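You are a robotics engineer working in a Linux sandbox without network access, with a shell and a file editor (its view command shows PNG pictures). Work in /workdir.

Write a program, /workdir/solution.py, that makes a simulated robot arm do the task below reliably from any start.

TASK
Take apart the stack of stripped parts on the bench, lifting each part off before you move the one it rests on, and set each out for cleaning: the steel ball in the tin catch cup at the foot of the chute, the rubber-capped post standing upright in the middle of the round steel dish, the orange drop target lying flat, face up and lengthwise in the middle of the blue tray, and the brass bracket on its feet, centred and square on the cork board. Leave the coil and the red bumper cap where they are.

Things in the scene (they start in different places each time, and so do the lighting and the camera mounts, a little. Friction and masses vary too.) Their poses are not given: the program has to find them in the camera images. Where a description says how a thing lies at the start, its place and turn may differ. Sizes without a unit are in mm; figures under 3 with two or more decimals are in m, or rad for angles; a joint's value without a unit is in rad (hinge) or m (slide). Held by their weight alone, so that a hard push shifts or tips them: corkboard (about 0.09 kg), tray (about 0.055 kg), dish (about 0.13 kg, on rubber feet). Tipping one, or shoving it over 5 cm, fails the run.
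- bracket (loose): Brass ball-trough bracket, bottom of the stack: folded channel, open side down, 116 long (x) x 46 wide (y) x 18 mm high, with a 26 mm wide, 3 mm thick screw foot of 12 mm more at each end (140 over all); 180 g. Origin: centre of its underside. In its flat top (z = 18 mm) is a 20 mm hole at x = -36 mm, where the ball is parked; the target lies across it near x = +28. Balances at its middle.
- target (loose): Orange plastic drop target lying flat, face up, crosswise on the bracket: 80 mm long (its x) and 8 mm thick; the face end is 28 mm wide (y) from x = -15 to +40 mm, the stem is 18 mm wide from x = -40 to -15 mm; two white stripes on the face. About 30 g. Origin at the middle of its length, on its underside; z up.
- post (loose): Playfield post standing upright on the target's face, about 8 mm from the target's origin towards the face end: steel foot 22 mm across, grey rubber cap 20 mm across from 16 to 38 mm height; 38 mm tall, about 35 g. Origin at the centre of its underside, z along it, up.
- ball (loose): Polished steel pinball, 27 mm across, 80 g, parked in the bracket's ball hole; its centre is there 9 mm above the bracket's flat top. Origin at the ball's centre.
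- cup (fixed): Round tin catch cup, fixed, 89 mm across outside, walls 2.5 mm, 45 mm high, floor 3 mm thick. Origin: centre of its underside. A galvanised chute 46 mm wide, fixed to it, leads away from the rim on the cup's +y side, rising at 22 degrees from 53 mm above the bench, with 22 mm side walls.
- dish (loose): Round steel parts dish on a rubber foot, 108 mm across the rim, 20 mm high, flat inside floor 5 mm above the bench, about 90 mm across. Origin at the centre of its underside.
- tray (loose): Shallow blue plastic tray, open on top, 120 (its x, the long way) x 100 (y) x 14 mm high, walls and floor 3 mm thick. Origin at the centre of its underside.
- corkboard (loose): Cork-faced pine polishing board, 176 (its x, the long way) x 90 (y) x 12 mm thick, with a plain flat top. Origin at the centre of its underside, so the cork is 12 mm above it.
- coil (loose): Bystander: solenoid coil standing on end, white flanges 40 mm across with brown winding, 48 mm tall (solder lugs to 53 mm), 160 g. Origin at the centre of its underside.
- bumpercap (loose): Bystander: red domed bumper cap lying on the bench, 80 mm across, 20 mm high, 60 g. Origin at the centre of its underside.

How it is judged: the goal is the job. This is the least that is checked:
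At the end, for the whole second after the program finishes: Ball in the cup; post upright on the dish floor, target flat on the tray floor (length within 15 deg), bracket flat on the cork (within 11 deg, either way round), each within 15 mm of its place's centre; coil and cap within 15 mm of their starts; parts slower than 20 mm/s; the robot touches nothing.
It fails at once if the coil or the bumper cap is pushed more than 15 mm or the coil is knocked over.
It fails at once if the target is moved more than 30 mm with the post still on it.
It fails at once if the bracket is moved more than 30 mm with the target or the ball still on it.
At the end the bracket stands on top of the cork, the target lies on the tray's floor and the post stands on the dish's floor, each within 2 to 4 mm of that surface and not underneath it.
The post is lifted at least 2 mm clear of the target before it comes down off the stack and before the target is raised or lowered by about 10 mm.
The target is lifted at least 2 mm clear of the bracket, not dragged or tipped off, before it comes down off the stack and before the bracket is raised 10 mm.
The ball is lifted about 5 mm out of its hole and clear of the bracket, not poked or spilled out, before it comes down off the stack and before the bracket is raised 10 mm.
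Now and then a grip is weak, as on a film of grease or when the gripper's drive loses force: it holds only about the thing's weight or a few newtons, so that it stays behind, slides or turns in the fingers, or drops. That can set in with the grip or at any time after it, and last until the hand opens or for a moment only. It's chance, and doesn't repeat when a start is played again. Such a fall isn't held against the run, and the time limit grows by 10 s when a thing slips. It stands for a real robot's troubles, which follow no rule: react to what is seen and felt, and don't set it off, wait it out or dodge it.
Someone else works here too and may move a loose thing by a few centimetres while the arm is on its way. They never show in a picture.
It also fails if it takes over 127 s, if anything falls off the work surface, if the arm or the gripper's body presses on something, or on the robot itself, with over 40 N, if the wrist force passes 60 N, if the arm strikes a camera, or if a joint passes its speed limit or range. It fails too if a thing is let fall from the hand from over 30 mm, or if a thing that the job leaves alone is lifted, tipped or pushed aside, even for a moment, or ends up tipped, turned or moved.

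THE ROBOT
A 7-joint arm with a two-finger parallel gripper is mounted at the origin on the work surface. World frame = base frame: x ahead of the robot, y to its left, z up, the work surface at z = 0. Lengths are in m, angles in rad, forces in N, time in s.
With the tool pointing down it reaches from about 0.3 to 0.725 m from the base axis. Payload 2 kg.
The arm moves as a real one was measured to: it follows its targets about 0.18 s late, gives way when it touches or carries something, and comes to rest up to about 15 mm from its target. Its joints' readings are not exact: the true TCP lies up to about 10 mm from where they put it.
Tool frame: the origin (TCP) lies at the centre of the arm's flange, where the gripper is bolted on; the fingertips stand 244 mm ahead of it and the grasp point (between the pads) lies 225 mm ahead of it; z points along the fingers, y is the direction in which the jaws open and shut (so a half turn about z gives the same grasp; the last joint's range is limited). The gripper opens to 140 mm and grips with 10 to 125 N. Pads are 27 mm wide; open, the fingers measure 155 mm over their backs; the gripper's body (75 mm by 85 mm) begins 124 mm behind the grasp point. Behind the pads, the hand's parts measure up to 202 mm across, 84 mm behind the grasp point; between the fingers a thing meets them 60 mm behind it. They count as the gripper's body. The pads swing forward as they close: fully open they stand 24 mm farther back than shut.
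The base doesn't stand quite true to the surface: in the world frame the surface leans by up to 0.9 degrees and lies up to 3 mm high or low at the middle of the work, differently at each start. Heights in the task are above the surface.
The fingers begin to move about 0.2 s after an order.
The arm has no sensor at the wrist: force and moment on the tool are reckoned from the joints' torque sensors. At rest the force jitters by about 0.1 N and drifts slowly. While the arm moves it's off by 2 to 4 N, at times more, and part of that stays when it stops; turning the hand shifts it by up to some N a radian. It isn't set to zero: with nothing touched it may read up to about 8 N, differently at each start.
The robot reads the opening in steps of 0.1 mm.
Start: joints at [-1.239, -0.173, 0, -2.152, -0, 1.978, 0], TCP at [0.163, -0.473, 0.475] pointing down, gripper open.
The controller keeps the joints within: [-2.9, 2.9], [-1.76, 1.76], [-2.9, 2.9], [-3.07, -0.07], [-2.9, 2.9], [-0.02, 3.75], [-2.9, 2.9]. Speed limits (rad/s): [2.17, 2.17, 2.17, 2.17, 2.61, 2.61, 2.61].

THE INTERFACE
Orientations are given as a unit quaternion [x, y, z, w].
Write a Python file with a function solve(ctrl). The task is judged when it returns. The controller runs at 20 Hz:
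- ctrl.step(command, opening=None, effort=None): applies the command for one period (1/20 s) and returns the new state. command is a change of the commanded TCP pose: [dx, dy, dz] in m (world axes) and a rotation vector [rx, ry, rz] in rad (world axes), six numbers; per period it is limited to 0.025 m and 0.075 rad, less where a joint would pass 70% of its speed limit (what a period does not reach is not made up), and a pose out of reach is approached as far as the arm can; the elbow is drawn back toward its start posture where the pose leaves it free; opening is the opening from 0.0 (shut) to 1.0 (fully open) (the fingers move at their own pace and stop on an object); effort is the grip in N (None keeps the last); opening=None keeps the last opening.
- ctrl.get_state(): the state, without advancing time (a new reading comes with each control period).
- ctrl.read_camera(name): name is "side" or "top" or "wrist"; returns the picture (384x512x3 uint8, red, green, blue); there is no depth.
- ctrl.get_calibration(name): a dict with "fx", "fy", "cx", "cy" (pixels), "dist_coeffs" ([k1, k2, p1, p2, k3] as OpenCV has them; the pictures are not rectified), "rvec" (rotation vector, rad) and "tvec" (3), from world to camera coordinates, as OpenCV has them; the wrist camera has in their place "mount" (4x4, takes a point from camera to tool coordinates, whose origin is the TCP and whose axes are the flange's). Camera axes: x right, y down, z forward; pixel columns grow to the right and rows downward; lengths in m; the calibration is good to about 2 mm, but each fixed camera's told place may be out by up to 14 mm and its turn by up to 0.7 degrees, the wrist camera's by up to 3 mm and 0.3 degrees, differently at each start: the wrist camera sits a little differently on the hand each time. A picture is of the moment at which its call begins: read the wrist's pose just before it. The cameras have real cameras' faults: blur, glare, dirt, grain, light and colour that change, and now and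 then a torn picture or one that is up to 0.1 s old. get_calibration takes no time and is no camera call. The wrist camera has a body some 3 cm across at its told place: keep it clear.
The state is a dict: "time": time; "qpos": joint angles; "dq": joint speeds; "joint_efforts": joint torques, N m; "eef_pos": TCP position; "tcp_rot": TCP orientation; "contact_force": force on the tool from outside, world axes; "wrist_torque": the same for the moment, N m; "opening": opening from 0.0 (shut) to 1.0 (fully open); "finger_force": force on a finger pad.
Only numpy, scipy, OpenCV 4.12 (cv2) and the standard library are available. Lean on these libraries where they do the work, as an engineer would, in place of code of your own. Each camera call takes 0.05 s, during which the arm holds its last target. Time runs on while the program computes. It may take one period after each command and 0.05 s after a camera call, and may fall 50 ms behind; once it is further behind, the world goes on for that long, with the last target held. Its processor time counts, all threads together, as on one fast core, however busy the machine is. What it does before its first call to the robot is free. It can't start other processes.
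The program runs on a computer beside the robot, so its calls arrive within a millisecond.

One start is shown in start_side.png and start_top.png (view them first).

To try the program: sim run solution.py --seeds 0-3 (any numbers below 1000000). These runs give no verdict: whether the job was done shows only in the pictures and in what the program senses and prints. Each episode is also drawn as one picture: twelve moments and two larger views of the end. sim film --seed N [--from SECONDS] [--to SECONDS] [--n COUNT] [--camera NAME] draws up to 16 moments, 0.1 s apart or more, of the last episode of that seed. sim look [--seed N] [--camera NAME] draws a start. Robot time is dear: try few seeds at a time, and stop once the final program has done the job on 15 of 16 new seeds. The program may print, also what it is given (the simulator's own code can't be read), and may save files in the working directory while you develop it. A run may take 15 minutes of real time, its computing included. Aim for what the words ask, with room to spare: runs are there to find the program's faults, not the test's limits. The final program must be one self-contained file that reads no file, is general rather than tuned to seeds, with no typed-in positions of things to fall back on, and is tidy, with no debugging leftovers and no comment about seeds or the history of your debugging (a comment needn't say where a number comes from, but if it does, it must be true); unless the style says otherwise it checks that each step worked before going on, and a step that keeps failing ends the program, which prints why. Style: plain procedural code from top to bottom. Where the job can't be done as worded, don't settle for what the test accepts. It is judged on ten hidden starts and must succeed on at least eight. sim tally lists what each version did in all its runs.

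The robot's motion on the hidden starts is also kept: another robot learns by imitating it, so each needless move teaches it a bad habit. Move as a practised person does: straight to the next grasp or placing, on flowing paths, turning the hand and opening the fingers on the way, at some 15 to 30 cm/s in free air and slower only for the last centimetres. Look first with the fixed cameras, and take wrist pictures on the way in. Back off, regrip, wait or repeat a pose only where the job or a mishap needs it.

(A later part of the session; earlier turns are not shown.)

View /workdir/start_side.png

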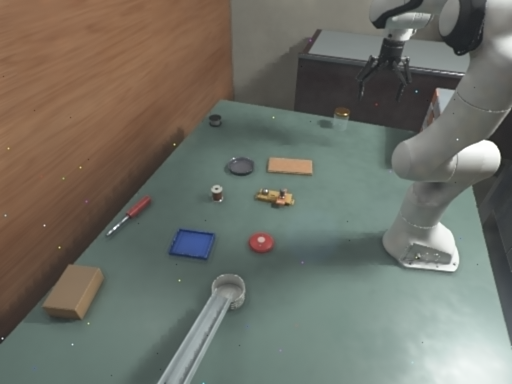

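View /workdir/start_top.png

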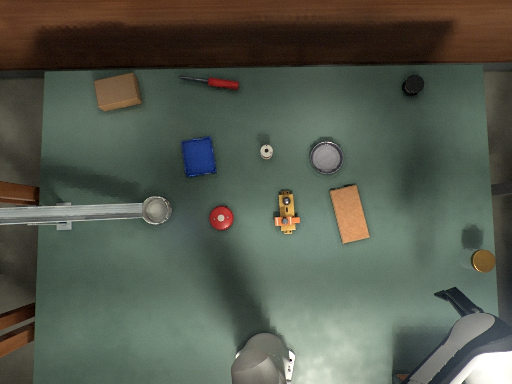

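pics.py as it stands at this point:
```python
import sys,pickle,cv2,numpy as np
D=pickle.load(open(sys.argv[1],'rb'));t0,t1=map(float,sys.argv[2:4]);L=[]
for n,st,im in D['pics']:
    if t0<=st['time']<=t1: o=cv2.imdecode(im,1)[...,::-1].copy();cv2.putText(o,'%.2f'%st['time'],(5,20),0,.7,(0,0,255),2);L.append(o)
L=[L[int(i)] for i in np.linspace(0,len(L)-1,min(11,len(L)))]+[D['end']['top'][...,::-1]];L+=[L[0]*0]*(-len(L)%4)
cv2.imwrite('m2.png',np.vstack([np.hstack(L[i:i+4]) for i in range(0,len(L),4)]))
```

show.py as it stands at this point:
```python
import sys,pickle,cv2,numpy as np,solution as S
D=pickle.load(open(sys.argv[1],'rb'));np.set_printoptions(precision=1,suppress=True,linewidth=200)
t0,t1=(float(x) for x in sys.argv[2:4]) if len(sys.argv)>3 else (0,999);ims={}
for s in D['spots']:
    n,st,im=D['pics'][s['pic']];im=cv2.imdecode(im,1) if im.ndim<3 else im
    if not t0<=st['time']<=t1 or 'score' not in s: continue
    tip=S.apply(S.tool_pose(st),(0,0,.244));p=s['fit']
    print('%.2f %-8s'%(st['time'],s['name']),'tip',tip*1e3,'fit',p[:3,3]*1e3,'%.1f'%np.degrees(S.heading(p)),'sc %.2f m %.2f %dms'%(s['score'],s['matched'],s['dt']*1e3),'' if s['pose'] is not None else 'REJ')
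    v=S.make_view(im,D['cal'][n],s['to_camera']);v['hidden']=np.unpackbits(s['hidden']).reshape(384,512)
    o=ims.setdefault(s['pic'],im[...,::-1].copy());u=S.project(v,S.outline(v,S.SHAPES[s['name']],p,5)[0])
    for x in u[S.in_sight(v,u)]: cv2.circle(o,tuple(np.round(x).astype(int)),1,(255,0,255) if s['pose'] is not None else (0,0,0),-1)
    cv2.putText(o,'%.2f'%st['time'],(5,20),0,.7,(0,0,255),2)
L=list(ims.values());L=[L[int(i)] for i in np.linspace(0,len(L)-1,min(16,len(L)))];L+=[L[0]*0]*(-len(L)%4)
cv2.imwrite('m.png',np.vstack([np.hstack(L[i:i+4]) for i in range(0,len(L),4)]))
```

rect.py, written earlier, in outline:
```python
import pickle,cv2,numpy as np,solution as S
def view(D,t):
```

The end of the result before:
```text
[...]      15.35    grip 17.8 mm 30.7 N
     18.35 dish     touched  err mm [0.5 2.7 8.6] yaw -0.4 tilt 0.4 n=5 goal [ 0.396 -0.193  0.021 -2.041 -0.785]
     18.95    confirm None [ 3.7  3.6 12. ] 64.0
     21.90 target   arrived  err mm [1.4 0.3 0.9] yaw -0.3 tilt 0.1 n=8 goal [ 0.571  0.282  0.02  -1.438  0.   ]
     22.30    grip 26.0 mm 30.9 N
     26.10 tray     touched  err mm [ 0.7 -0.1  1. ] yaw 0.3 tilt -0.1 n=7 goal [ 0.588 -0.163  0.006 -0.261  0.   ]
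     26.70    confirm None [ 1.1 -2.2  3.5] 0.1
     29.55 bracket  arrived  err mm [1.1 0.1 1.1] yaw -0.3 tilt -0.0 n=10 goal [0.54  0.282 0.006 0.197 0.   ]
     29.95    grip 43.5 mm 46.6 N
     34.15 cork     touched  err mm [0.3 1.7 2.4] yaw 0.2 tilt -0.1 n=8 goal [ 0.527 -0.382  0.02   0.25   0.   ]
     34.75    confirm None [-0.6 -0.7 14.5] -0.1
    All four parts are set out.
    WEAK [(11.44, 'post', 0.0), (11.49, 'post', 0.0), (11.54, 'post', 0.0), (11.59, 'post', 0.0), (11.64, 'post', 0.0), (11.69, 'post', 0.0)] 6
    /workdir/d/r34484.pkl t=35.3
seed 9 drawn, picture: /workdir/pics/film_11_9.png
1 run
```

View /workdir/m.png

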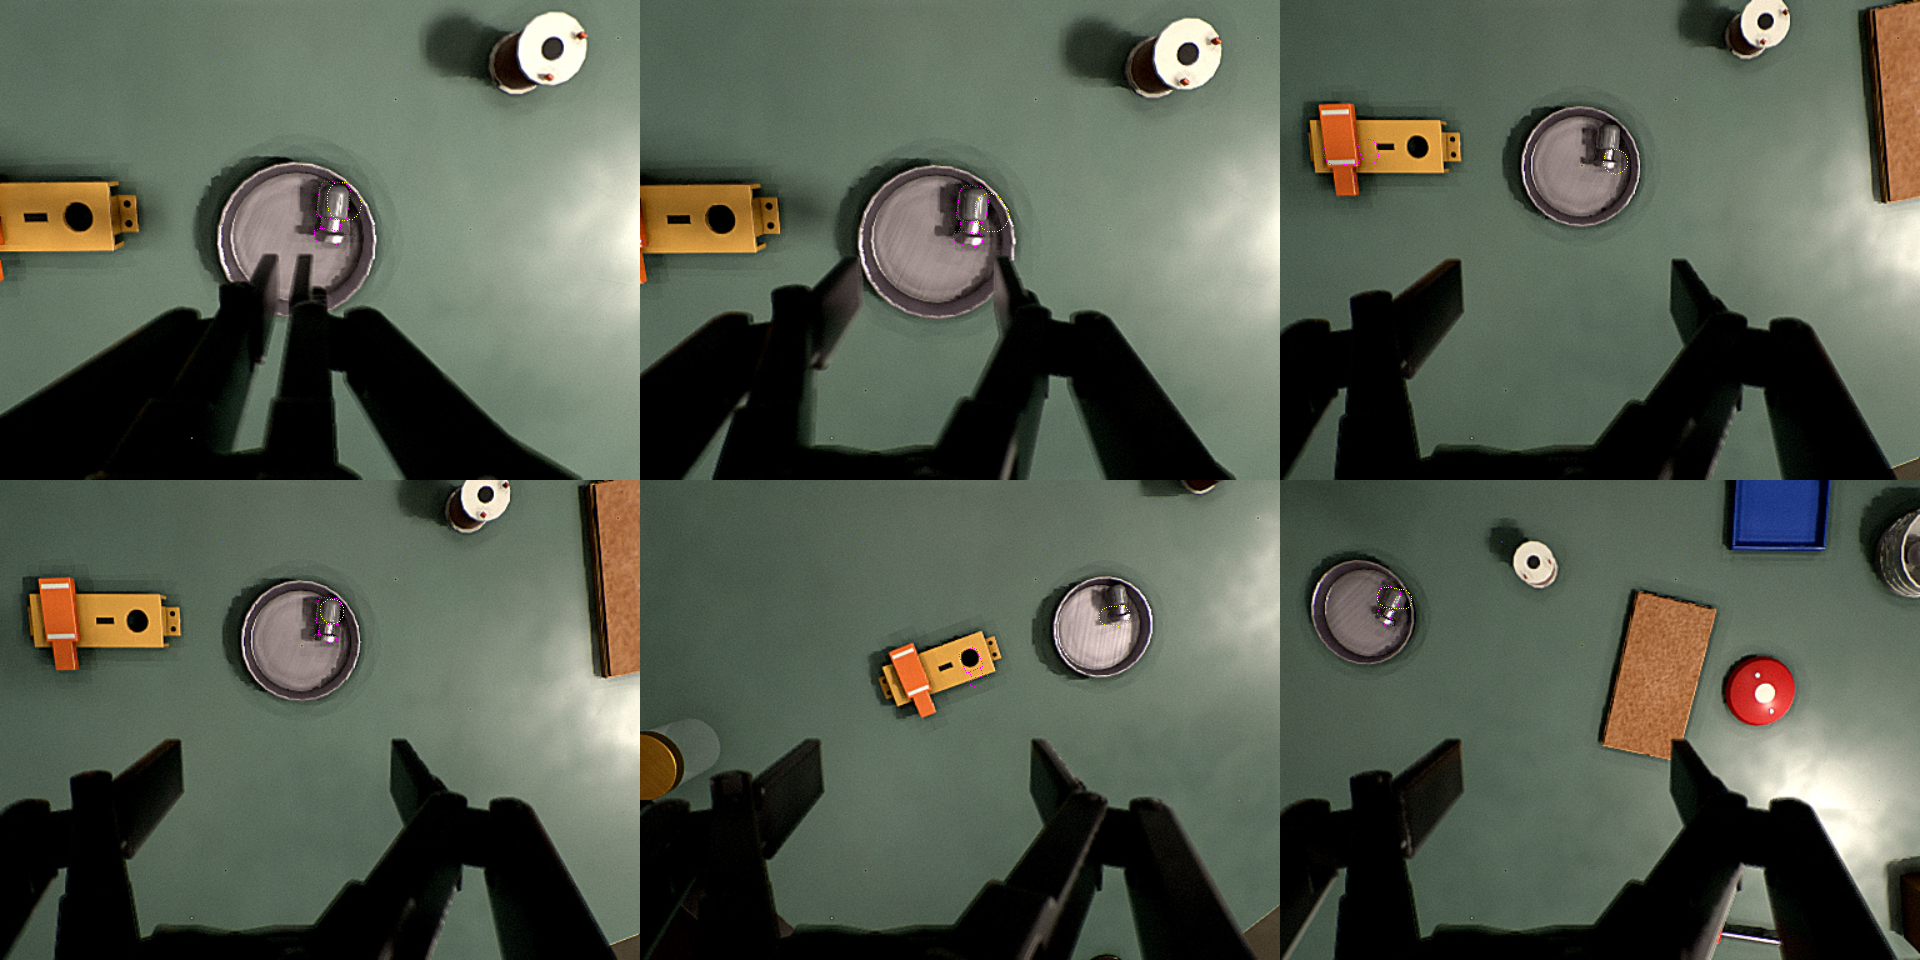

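```bash
cd /workdir; python3 pics.py d/r18384.pkl 4.5 16; python3 show.py d/r34484.pkl 13 19.5 | grep post; sim film --seed 6 --from 4.3 --to 10 --n 12 --camera top
```

View /workdir/m2.png

View /workdir/m.png

```text
13.10 fallen post tip [500.9  45.4 109.5] fit [512.2  82.9   0.6] -111.3 sc 0.52 m 0.87 28ms 
13.25 fallen post tip [500.9  45.9 109.6] fit [512.   82.9   0.6] -112.3 sc 0.52 m 0.83 28ms 
13.40 fallen post tip [502.1  58.2 102.1] fit [511.4  83.2   0.6] -111.7 sc 0.48 m 0.80 24ms 
13.55 fallen post tip [504.5  77.   82.6] fit [510.7  83.4   0.6] -111.4 sc 0.49 m 0.78 31ms 
13.70 fallen post tip [508.4  84.   65. ] fit [509.6  84.1   0.6] -112.4 sc 0.50 m 0.66 24ms 
13.85 fallen post tip [512.1  84.6  54. ] fit [508.6  84.3   0.6] -112.0 sc 0.49 m 0.65 24ms 
14.00 fallen post tip [513.2  85.5  47.9] fit [508.   84.6   0.6] -112.3 sc 0.42 m 0.72 15ms 
14.15 fallen post tip [513.4  85.8  43.4] fit [507.5  84.8   0.6] -115.4 sc 0.37 m 0.60 23ms REJ
14.30 fallen post tip [513.2  84.4  37.1] fit [506.7  85.2   0.6] -114.1 sc 0.32 m 0.61 20ms REJ
18.95 post     tip [ 398.1 -191.9   44.4] fit [ 400.5 -188.3   14.3] -117.2 sc 0.42 m 0.66 20ms 
picture: /workdir/pics/part_0_6.png
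```

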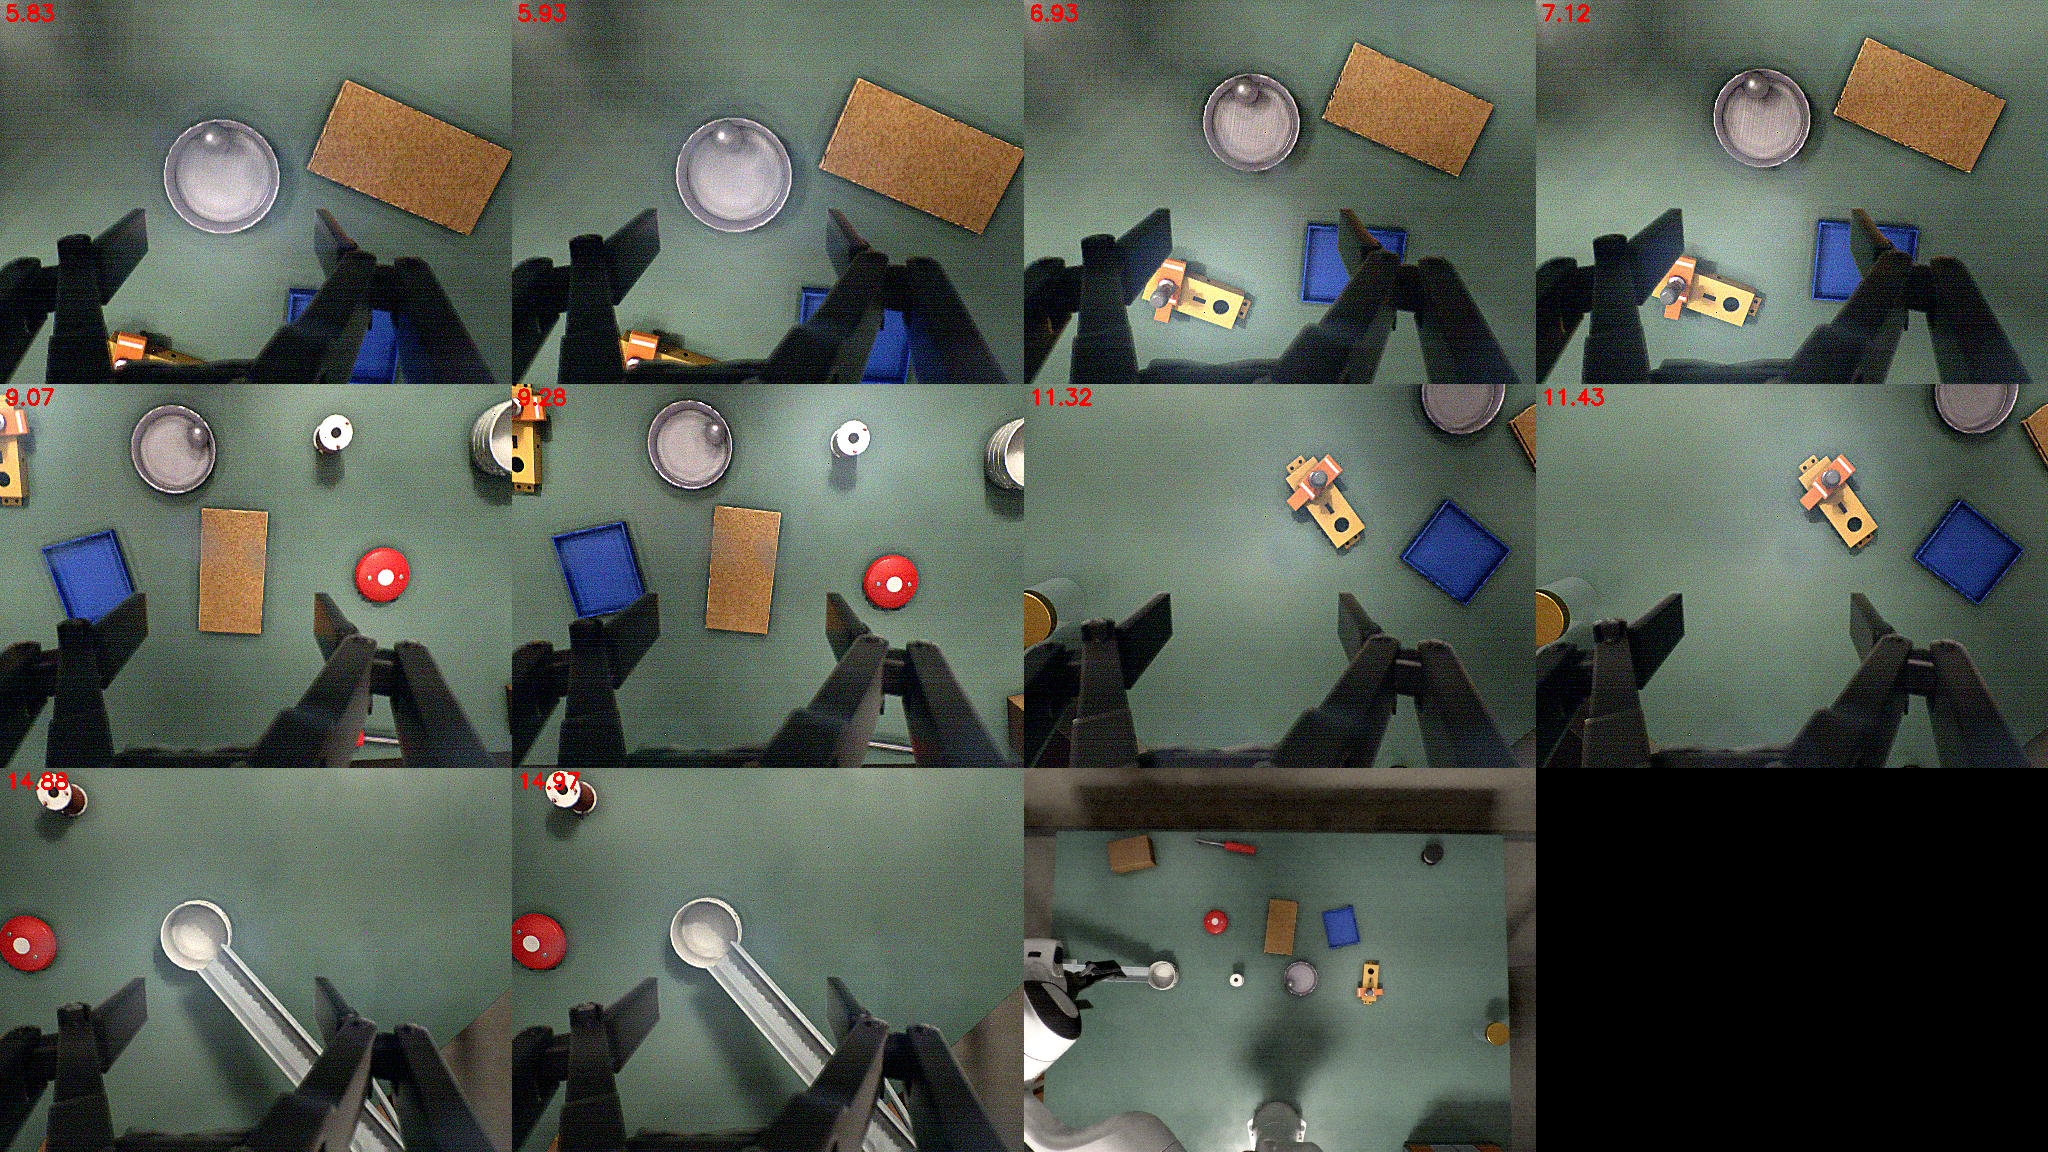

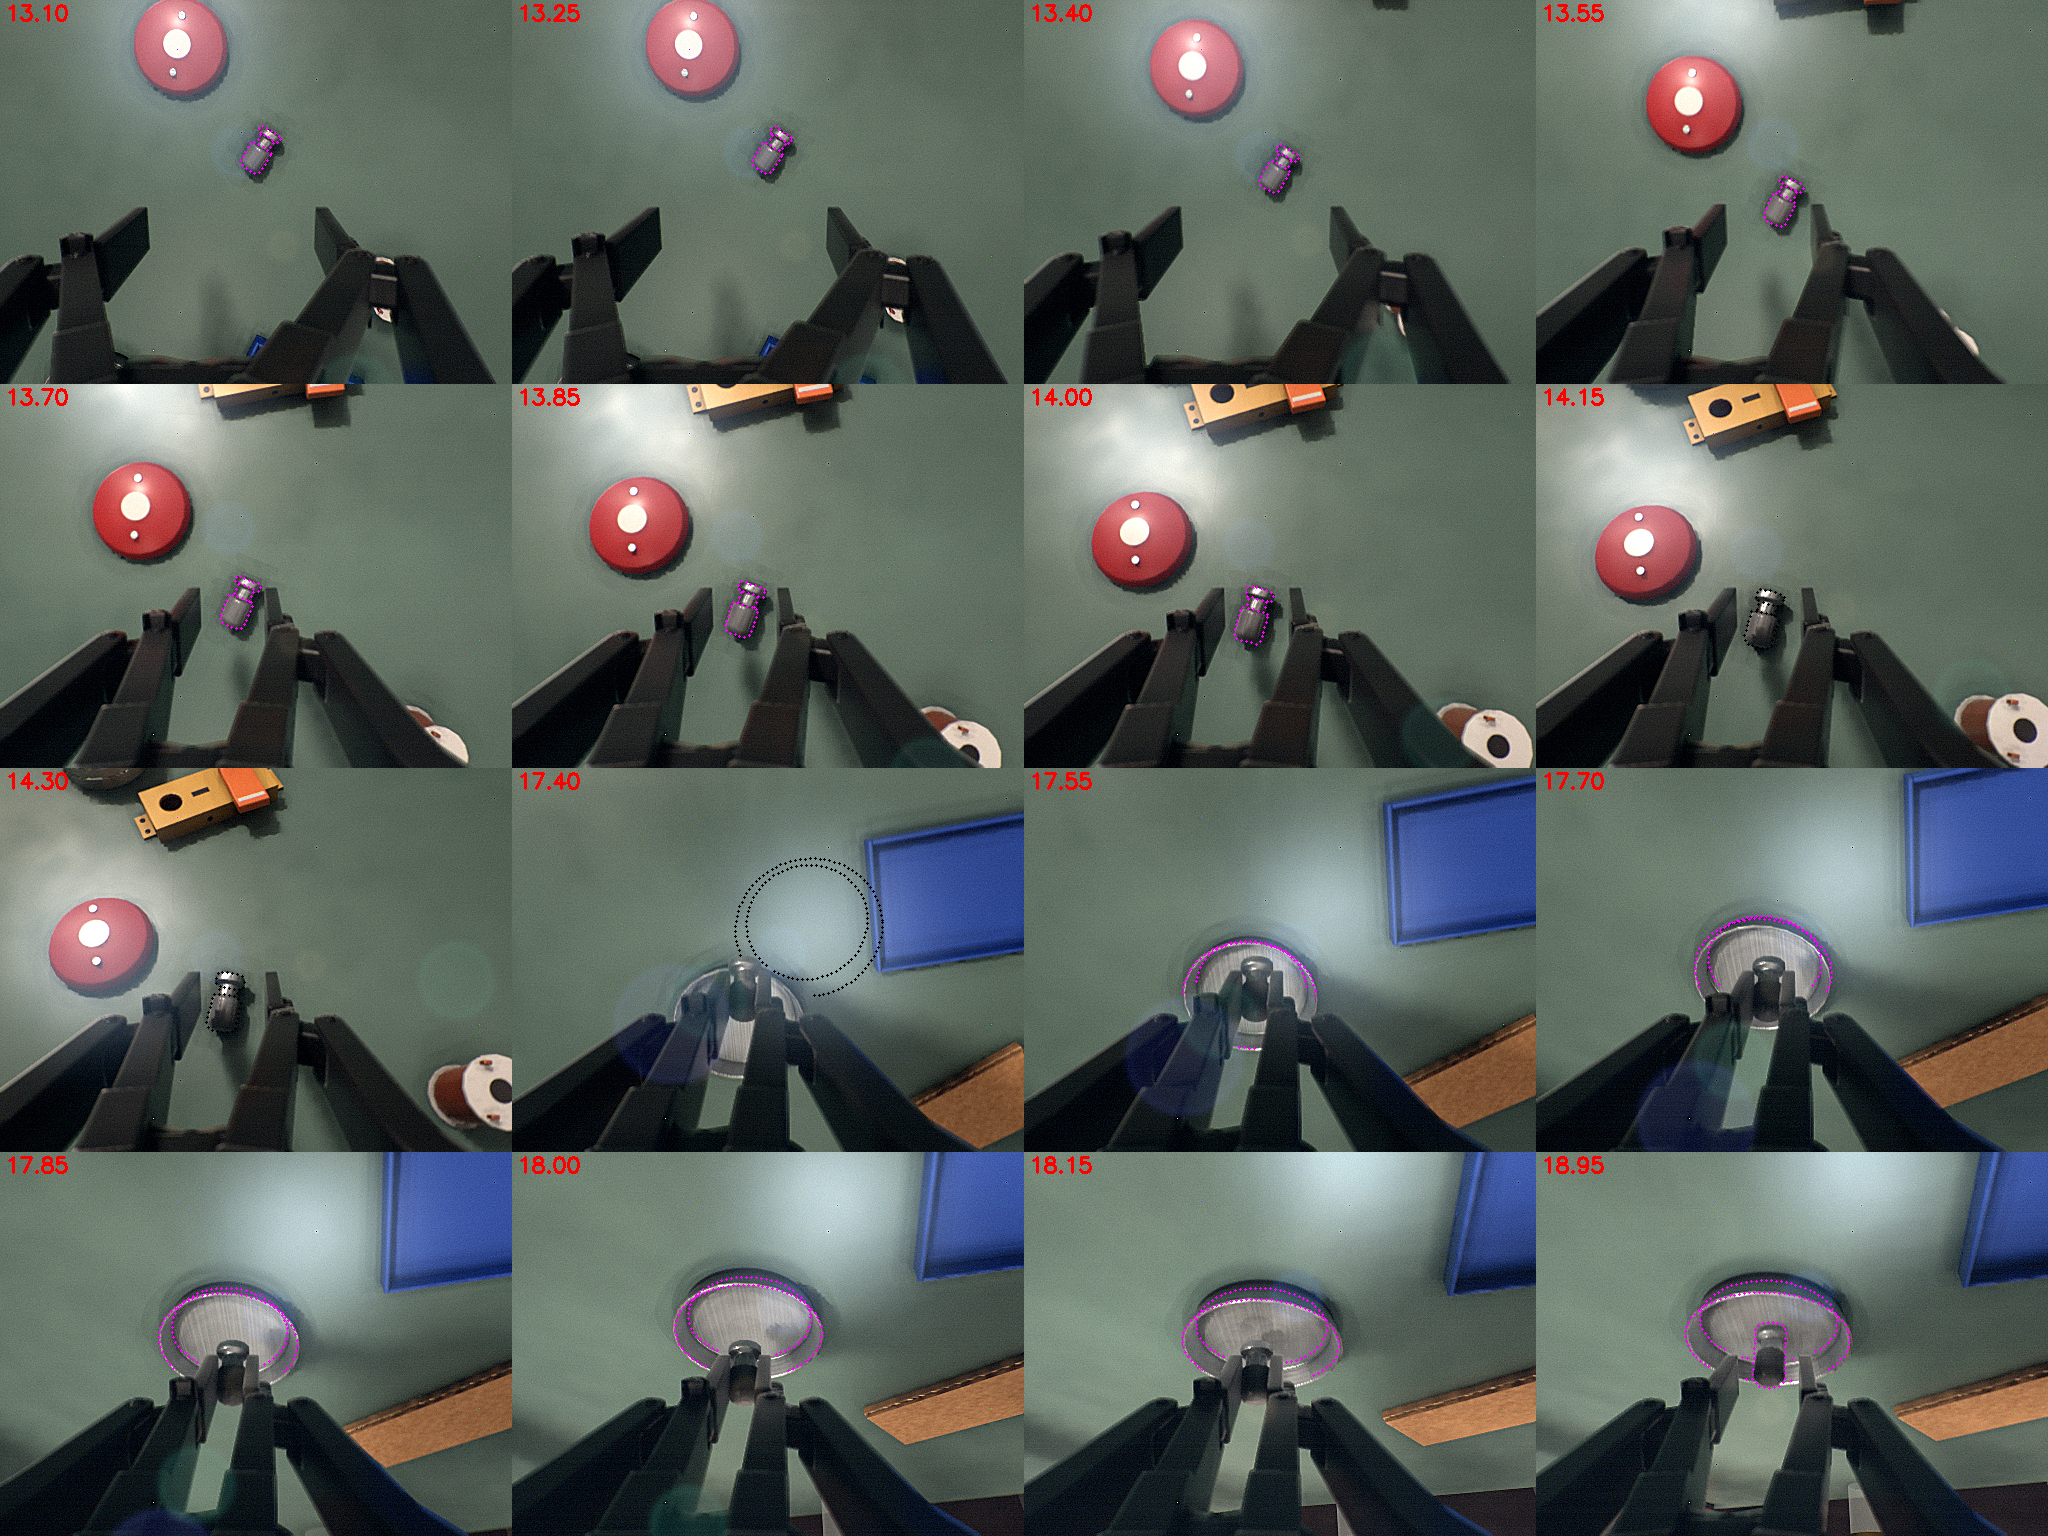

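```bash
cd /workdir; cat > tm.py <<'E'
from rect import *
import copy,sys
np.set_printoptions(precision=2,suppress=True,linewidth=220)
def back(v,u,z): r=np.linalg.inv(v['to_camera'])[:3,:3]@np.linalg.inv(v['matrix'])@[*u,1];return v['eye']+r*(z-v['eye'][2])/r[2]
cases=[('d/r18384.pkl','ball',5.93,(212,137),.02),('d/r18384.pkl','ball',7.12,(220,87),.02),('d/r18384.pkl','ball',9.28,(202,50),.02),('d/r18384.pkl','ball',11.43,None,0),('d/r18384.pkl','ball',14.97,None,0),
('d/r2696.pkl','fallen post',16.09,(266,172),.016),('d/r2696.pkl','fallen post',17.93,(264,111),.016),('d/r2696.pkl','fallen post',19.8,(388,98),.016),('d/r34484.pkl','fallen post',12.97,(261,150),.01)]
so=S.search;DD={};V=[]
for f,n,t,u,z in cases:
    D=DD.setdefault(f,None) or pickle.load(open(f,'rb'));DD[f]=D;v=view(D,t);L=D.get('lost') or dict(things=D['things'],riders={'target':S.frame((.028,0,.018),np.pi/2)},bench=0.);got=[]
    def se(*a,**k):
        if a[1]==n and len(a)>6: got.append(a)
        return so(*a,**k)
    S.search=se;S.find_loose(copy.deepcopy(L),v,n.split()[-1]);V.append((got[0],back(v,u,z)[:2] if u else np.array([9,9.]),v))
S.search=so;C0=S.CHANNELS.copy();pl=S.plan_layers
def run(tag):
    o=[]
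    for a,c,v in V:
        for cell in (CELL,):
            g=a[2].copy();g[2,3]+=.004
            t=so(v,a[1],S.frame((*c,g[2,3])),.008,a[4],cell)[1] if c[0]<5 else 0;f=so(a[0],a[1],g,a[3],a[4],cell,lambda p:a[6](p)&(np.linalg.norm(p-c,axis=-1)>.03))[1];o.append((t,f))
    print(tag,' '.join('%.2f/%.2f'%x for x in o))
for CELL in (.0012,.002):
  for lum,ch in ((1,1),(2.5,.4),(4,.2)):
    S.CHANNELS=(C0*np.array([[lum],[ch],[ch]])).astype(np.float32)
    for k in (0,1,2):
        def p2(*a):
            o,l=pl(*a);return o,l[:2]+[l[2]*k]
        S.plan_layers=p2;run((CELL,lum,ch,k))
E
OMP_NUM_THREADS=1 python3 tm.py
```

```text
(0.0012, 1, 1, 0) 0.16/0.12 0.11/0.27 0.18/0.27 0.00/0.27 0.00/0.32 0.24/0.24 0.26/0.26 0.22/0.26 0.33/0.13
(0.0012, 1, 1, 1) 0.17/0.13 0.13/0.38 0.20/0.34 0.00/0.38 0.00/0.33 0.31/0.28 0.33/0.30 0.26/0.31 0.42/0.19
(0.0012, 1, 1, 2) 0.20/0.18 0.14/0.50 0.22/0.42 0.00/0.50 0.00/0.35 0.38/0.38 0.41/0.43 0.34/0.46 0.53/0.26
(0.0012, 2.5, 0.4, 0) 0.25/0.24 0.19/0.32 0.29/0.32 0.00/0.31 0.00/0.39 0.25/0.26 0.27/0.27 0.22/0.28 0.36/0.21
(0.0012, 2.5, 0.4, 1) 0.28/0.18 0.20/0.46 0.30/0.40 0.00/0.46 0.00/0.39 0.32/0.29 0.35/0.31 0.27/0.31 0.44/0.27
(0.0012, 2.5, 0.4, 2) 0.33/0.24 0.22/0.61 0.33/0.51 0.00/0.62 0.00/0.41 0.40/0.37 0.44/0.44 0.37/0.45 0.52/0.36
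(0.0012, 4, 0.2, 0) 0.26/0.25 0.20/0.33 0.30/0.33 0.00/0.32 0.00/0.41 0.25/0.26 0.27/0.28 0.22/0.29 0.37/0.23
(0.0012, 4, 0.2, 1) 0.29/0.19 0.21/0.47 0.31/0.41 0.00/0.47 0.00/0.39 0.33/0.30 0.35/0.31 0.27/0.31 0.44/0.28
(0.0012, 4, 0.2, 2) 0.34/0.25 0.23/0.62 0.33/0.52 0.00/0.64 0.00/0.42 0.40/0.40 0.44/0.45 0.37/0.46 0.52/0.36
(0.002, 1, 1, 0) 0.19/0.21 0.14/0.40 0.20/0.33 0.00/0.36 0.00/0.34 0.20/0.25 0.19/0.25 0.18/0.24 0.31/0.17
(0.002, 1, 1, 1) 0.22/0.20 0.15/0.60 0.23/0.45 0.00/0.55 0.00/0.36 0.31/0.30 0.29/0.35 0.23/0.31 0.42/0.27
(0.002, 1, 1, 2) 0.28/0.27 0.19/0.79 0.28/0.59 0.00/0.77 0.00/0.43 0.42/0.40 0.40/0.46 0.34/0.44 0.52/0.37
(0.002, 2.5, 0.4, 0) 0.25/0.27 0.17/0.43 0.29/0.35 0.00/0.41 0.00/0.39 0.20/0.28 0.19/0.27 0.18/0.27 0.29/0.23
(0.002, 2.5, 0.4, 1) 0.28/0.23 0.21/0.65 0.29/0.49 0.00/0.62 0.00/0.37 0.32/0.31 0.30/0.36 0.23/0.33 0.38/0.32
(0.002, 2.5, 0.4, 2) 0.36/0.32 0.24/0.87 0.34/0.65 0.00/0.85 0.00/0.46 0.44/0.43 0.42/0.48 0.33/0.43 0.49/0.40
(0.002, 4, 0.2, 0) 0.25/0.27 0.18/0.43 0.29/0.35 0.00/0.42 0.00/0.39 0.20/0.29 0.19/0.28 0.18/0.27 0.29/0.24
(0.002, 4, 0.2, 1) 0.28/0.23 0.21/0.66 0.29/0.49 0.00/0.63 0.00/0.38 0.32/0.33 0.30/0.36 0.23/0.33 0.37/0.32
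(0.002, 4, 0.2, 2) 0.36/0.32 0.24/0.88 0.35/0.66 0.00/0.85 0.00/0.49 0.45/0.45 0.42/0.48 0.33/0.45 0.49/0.39
```

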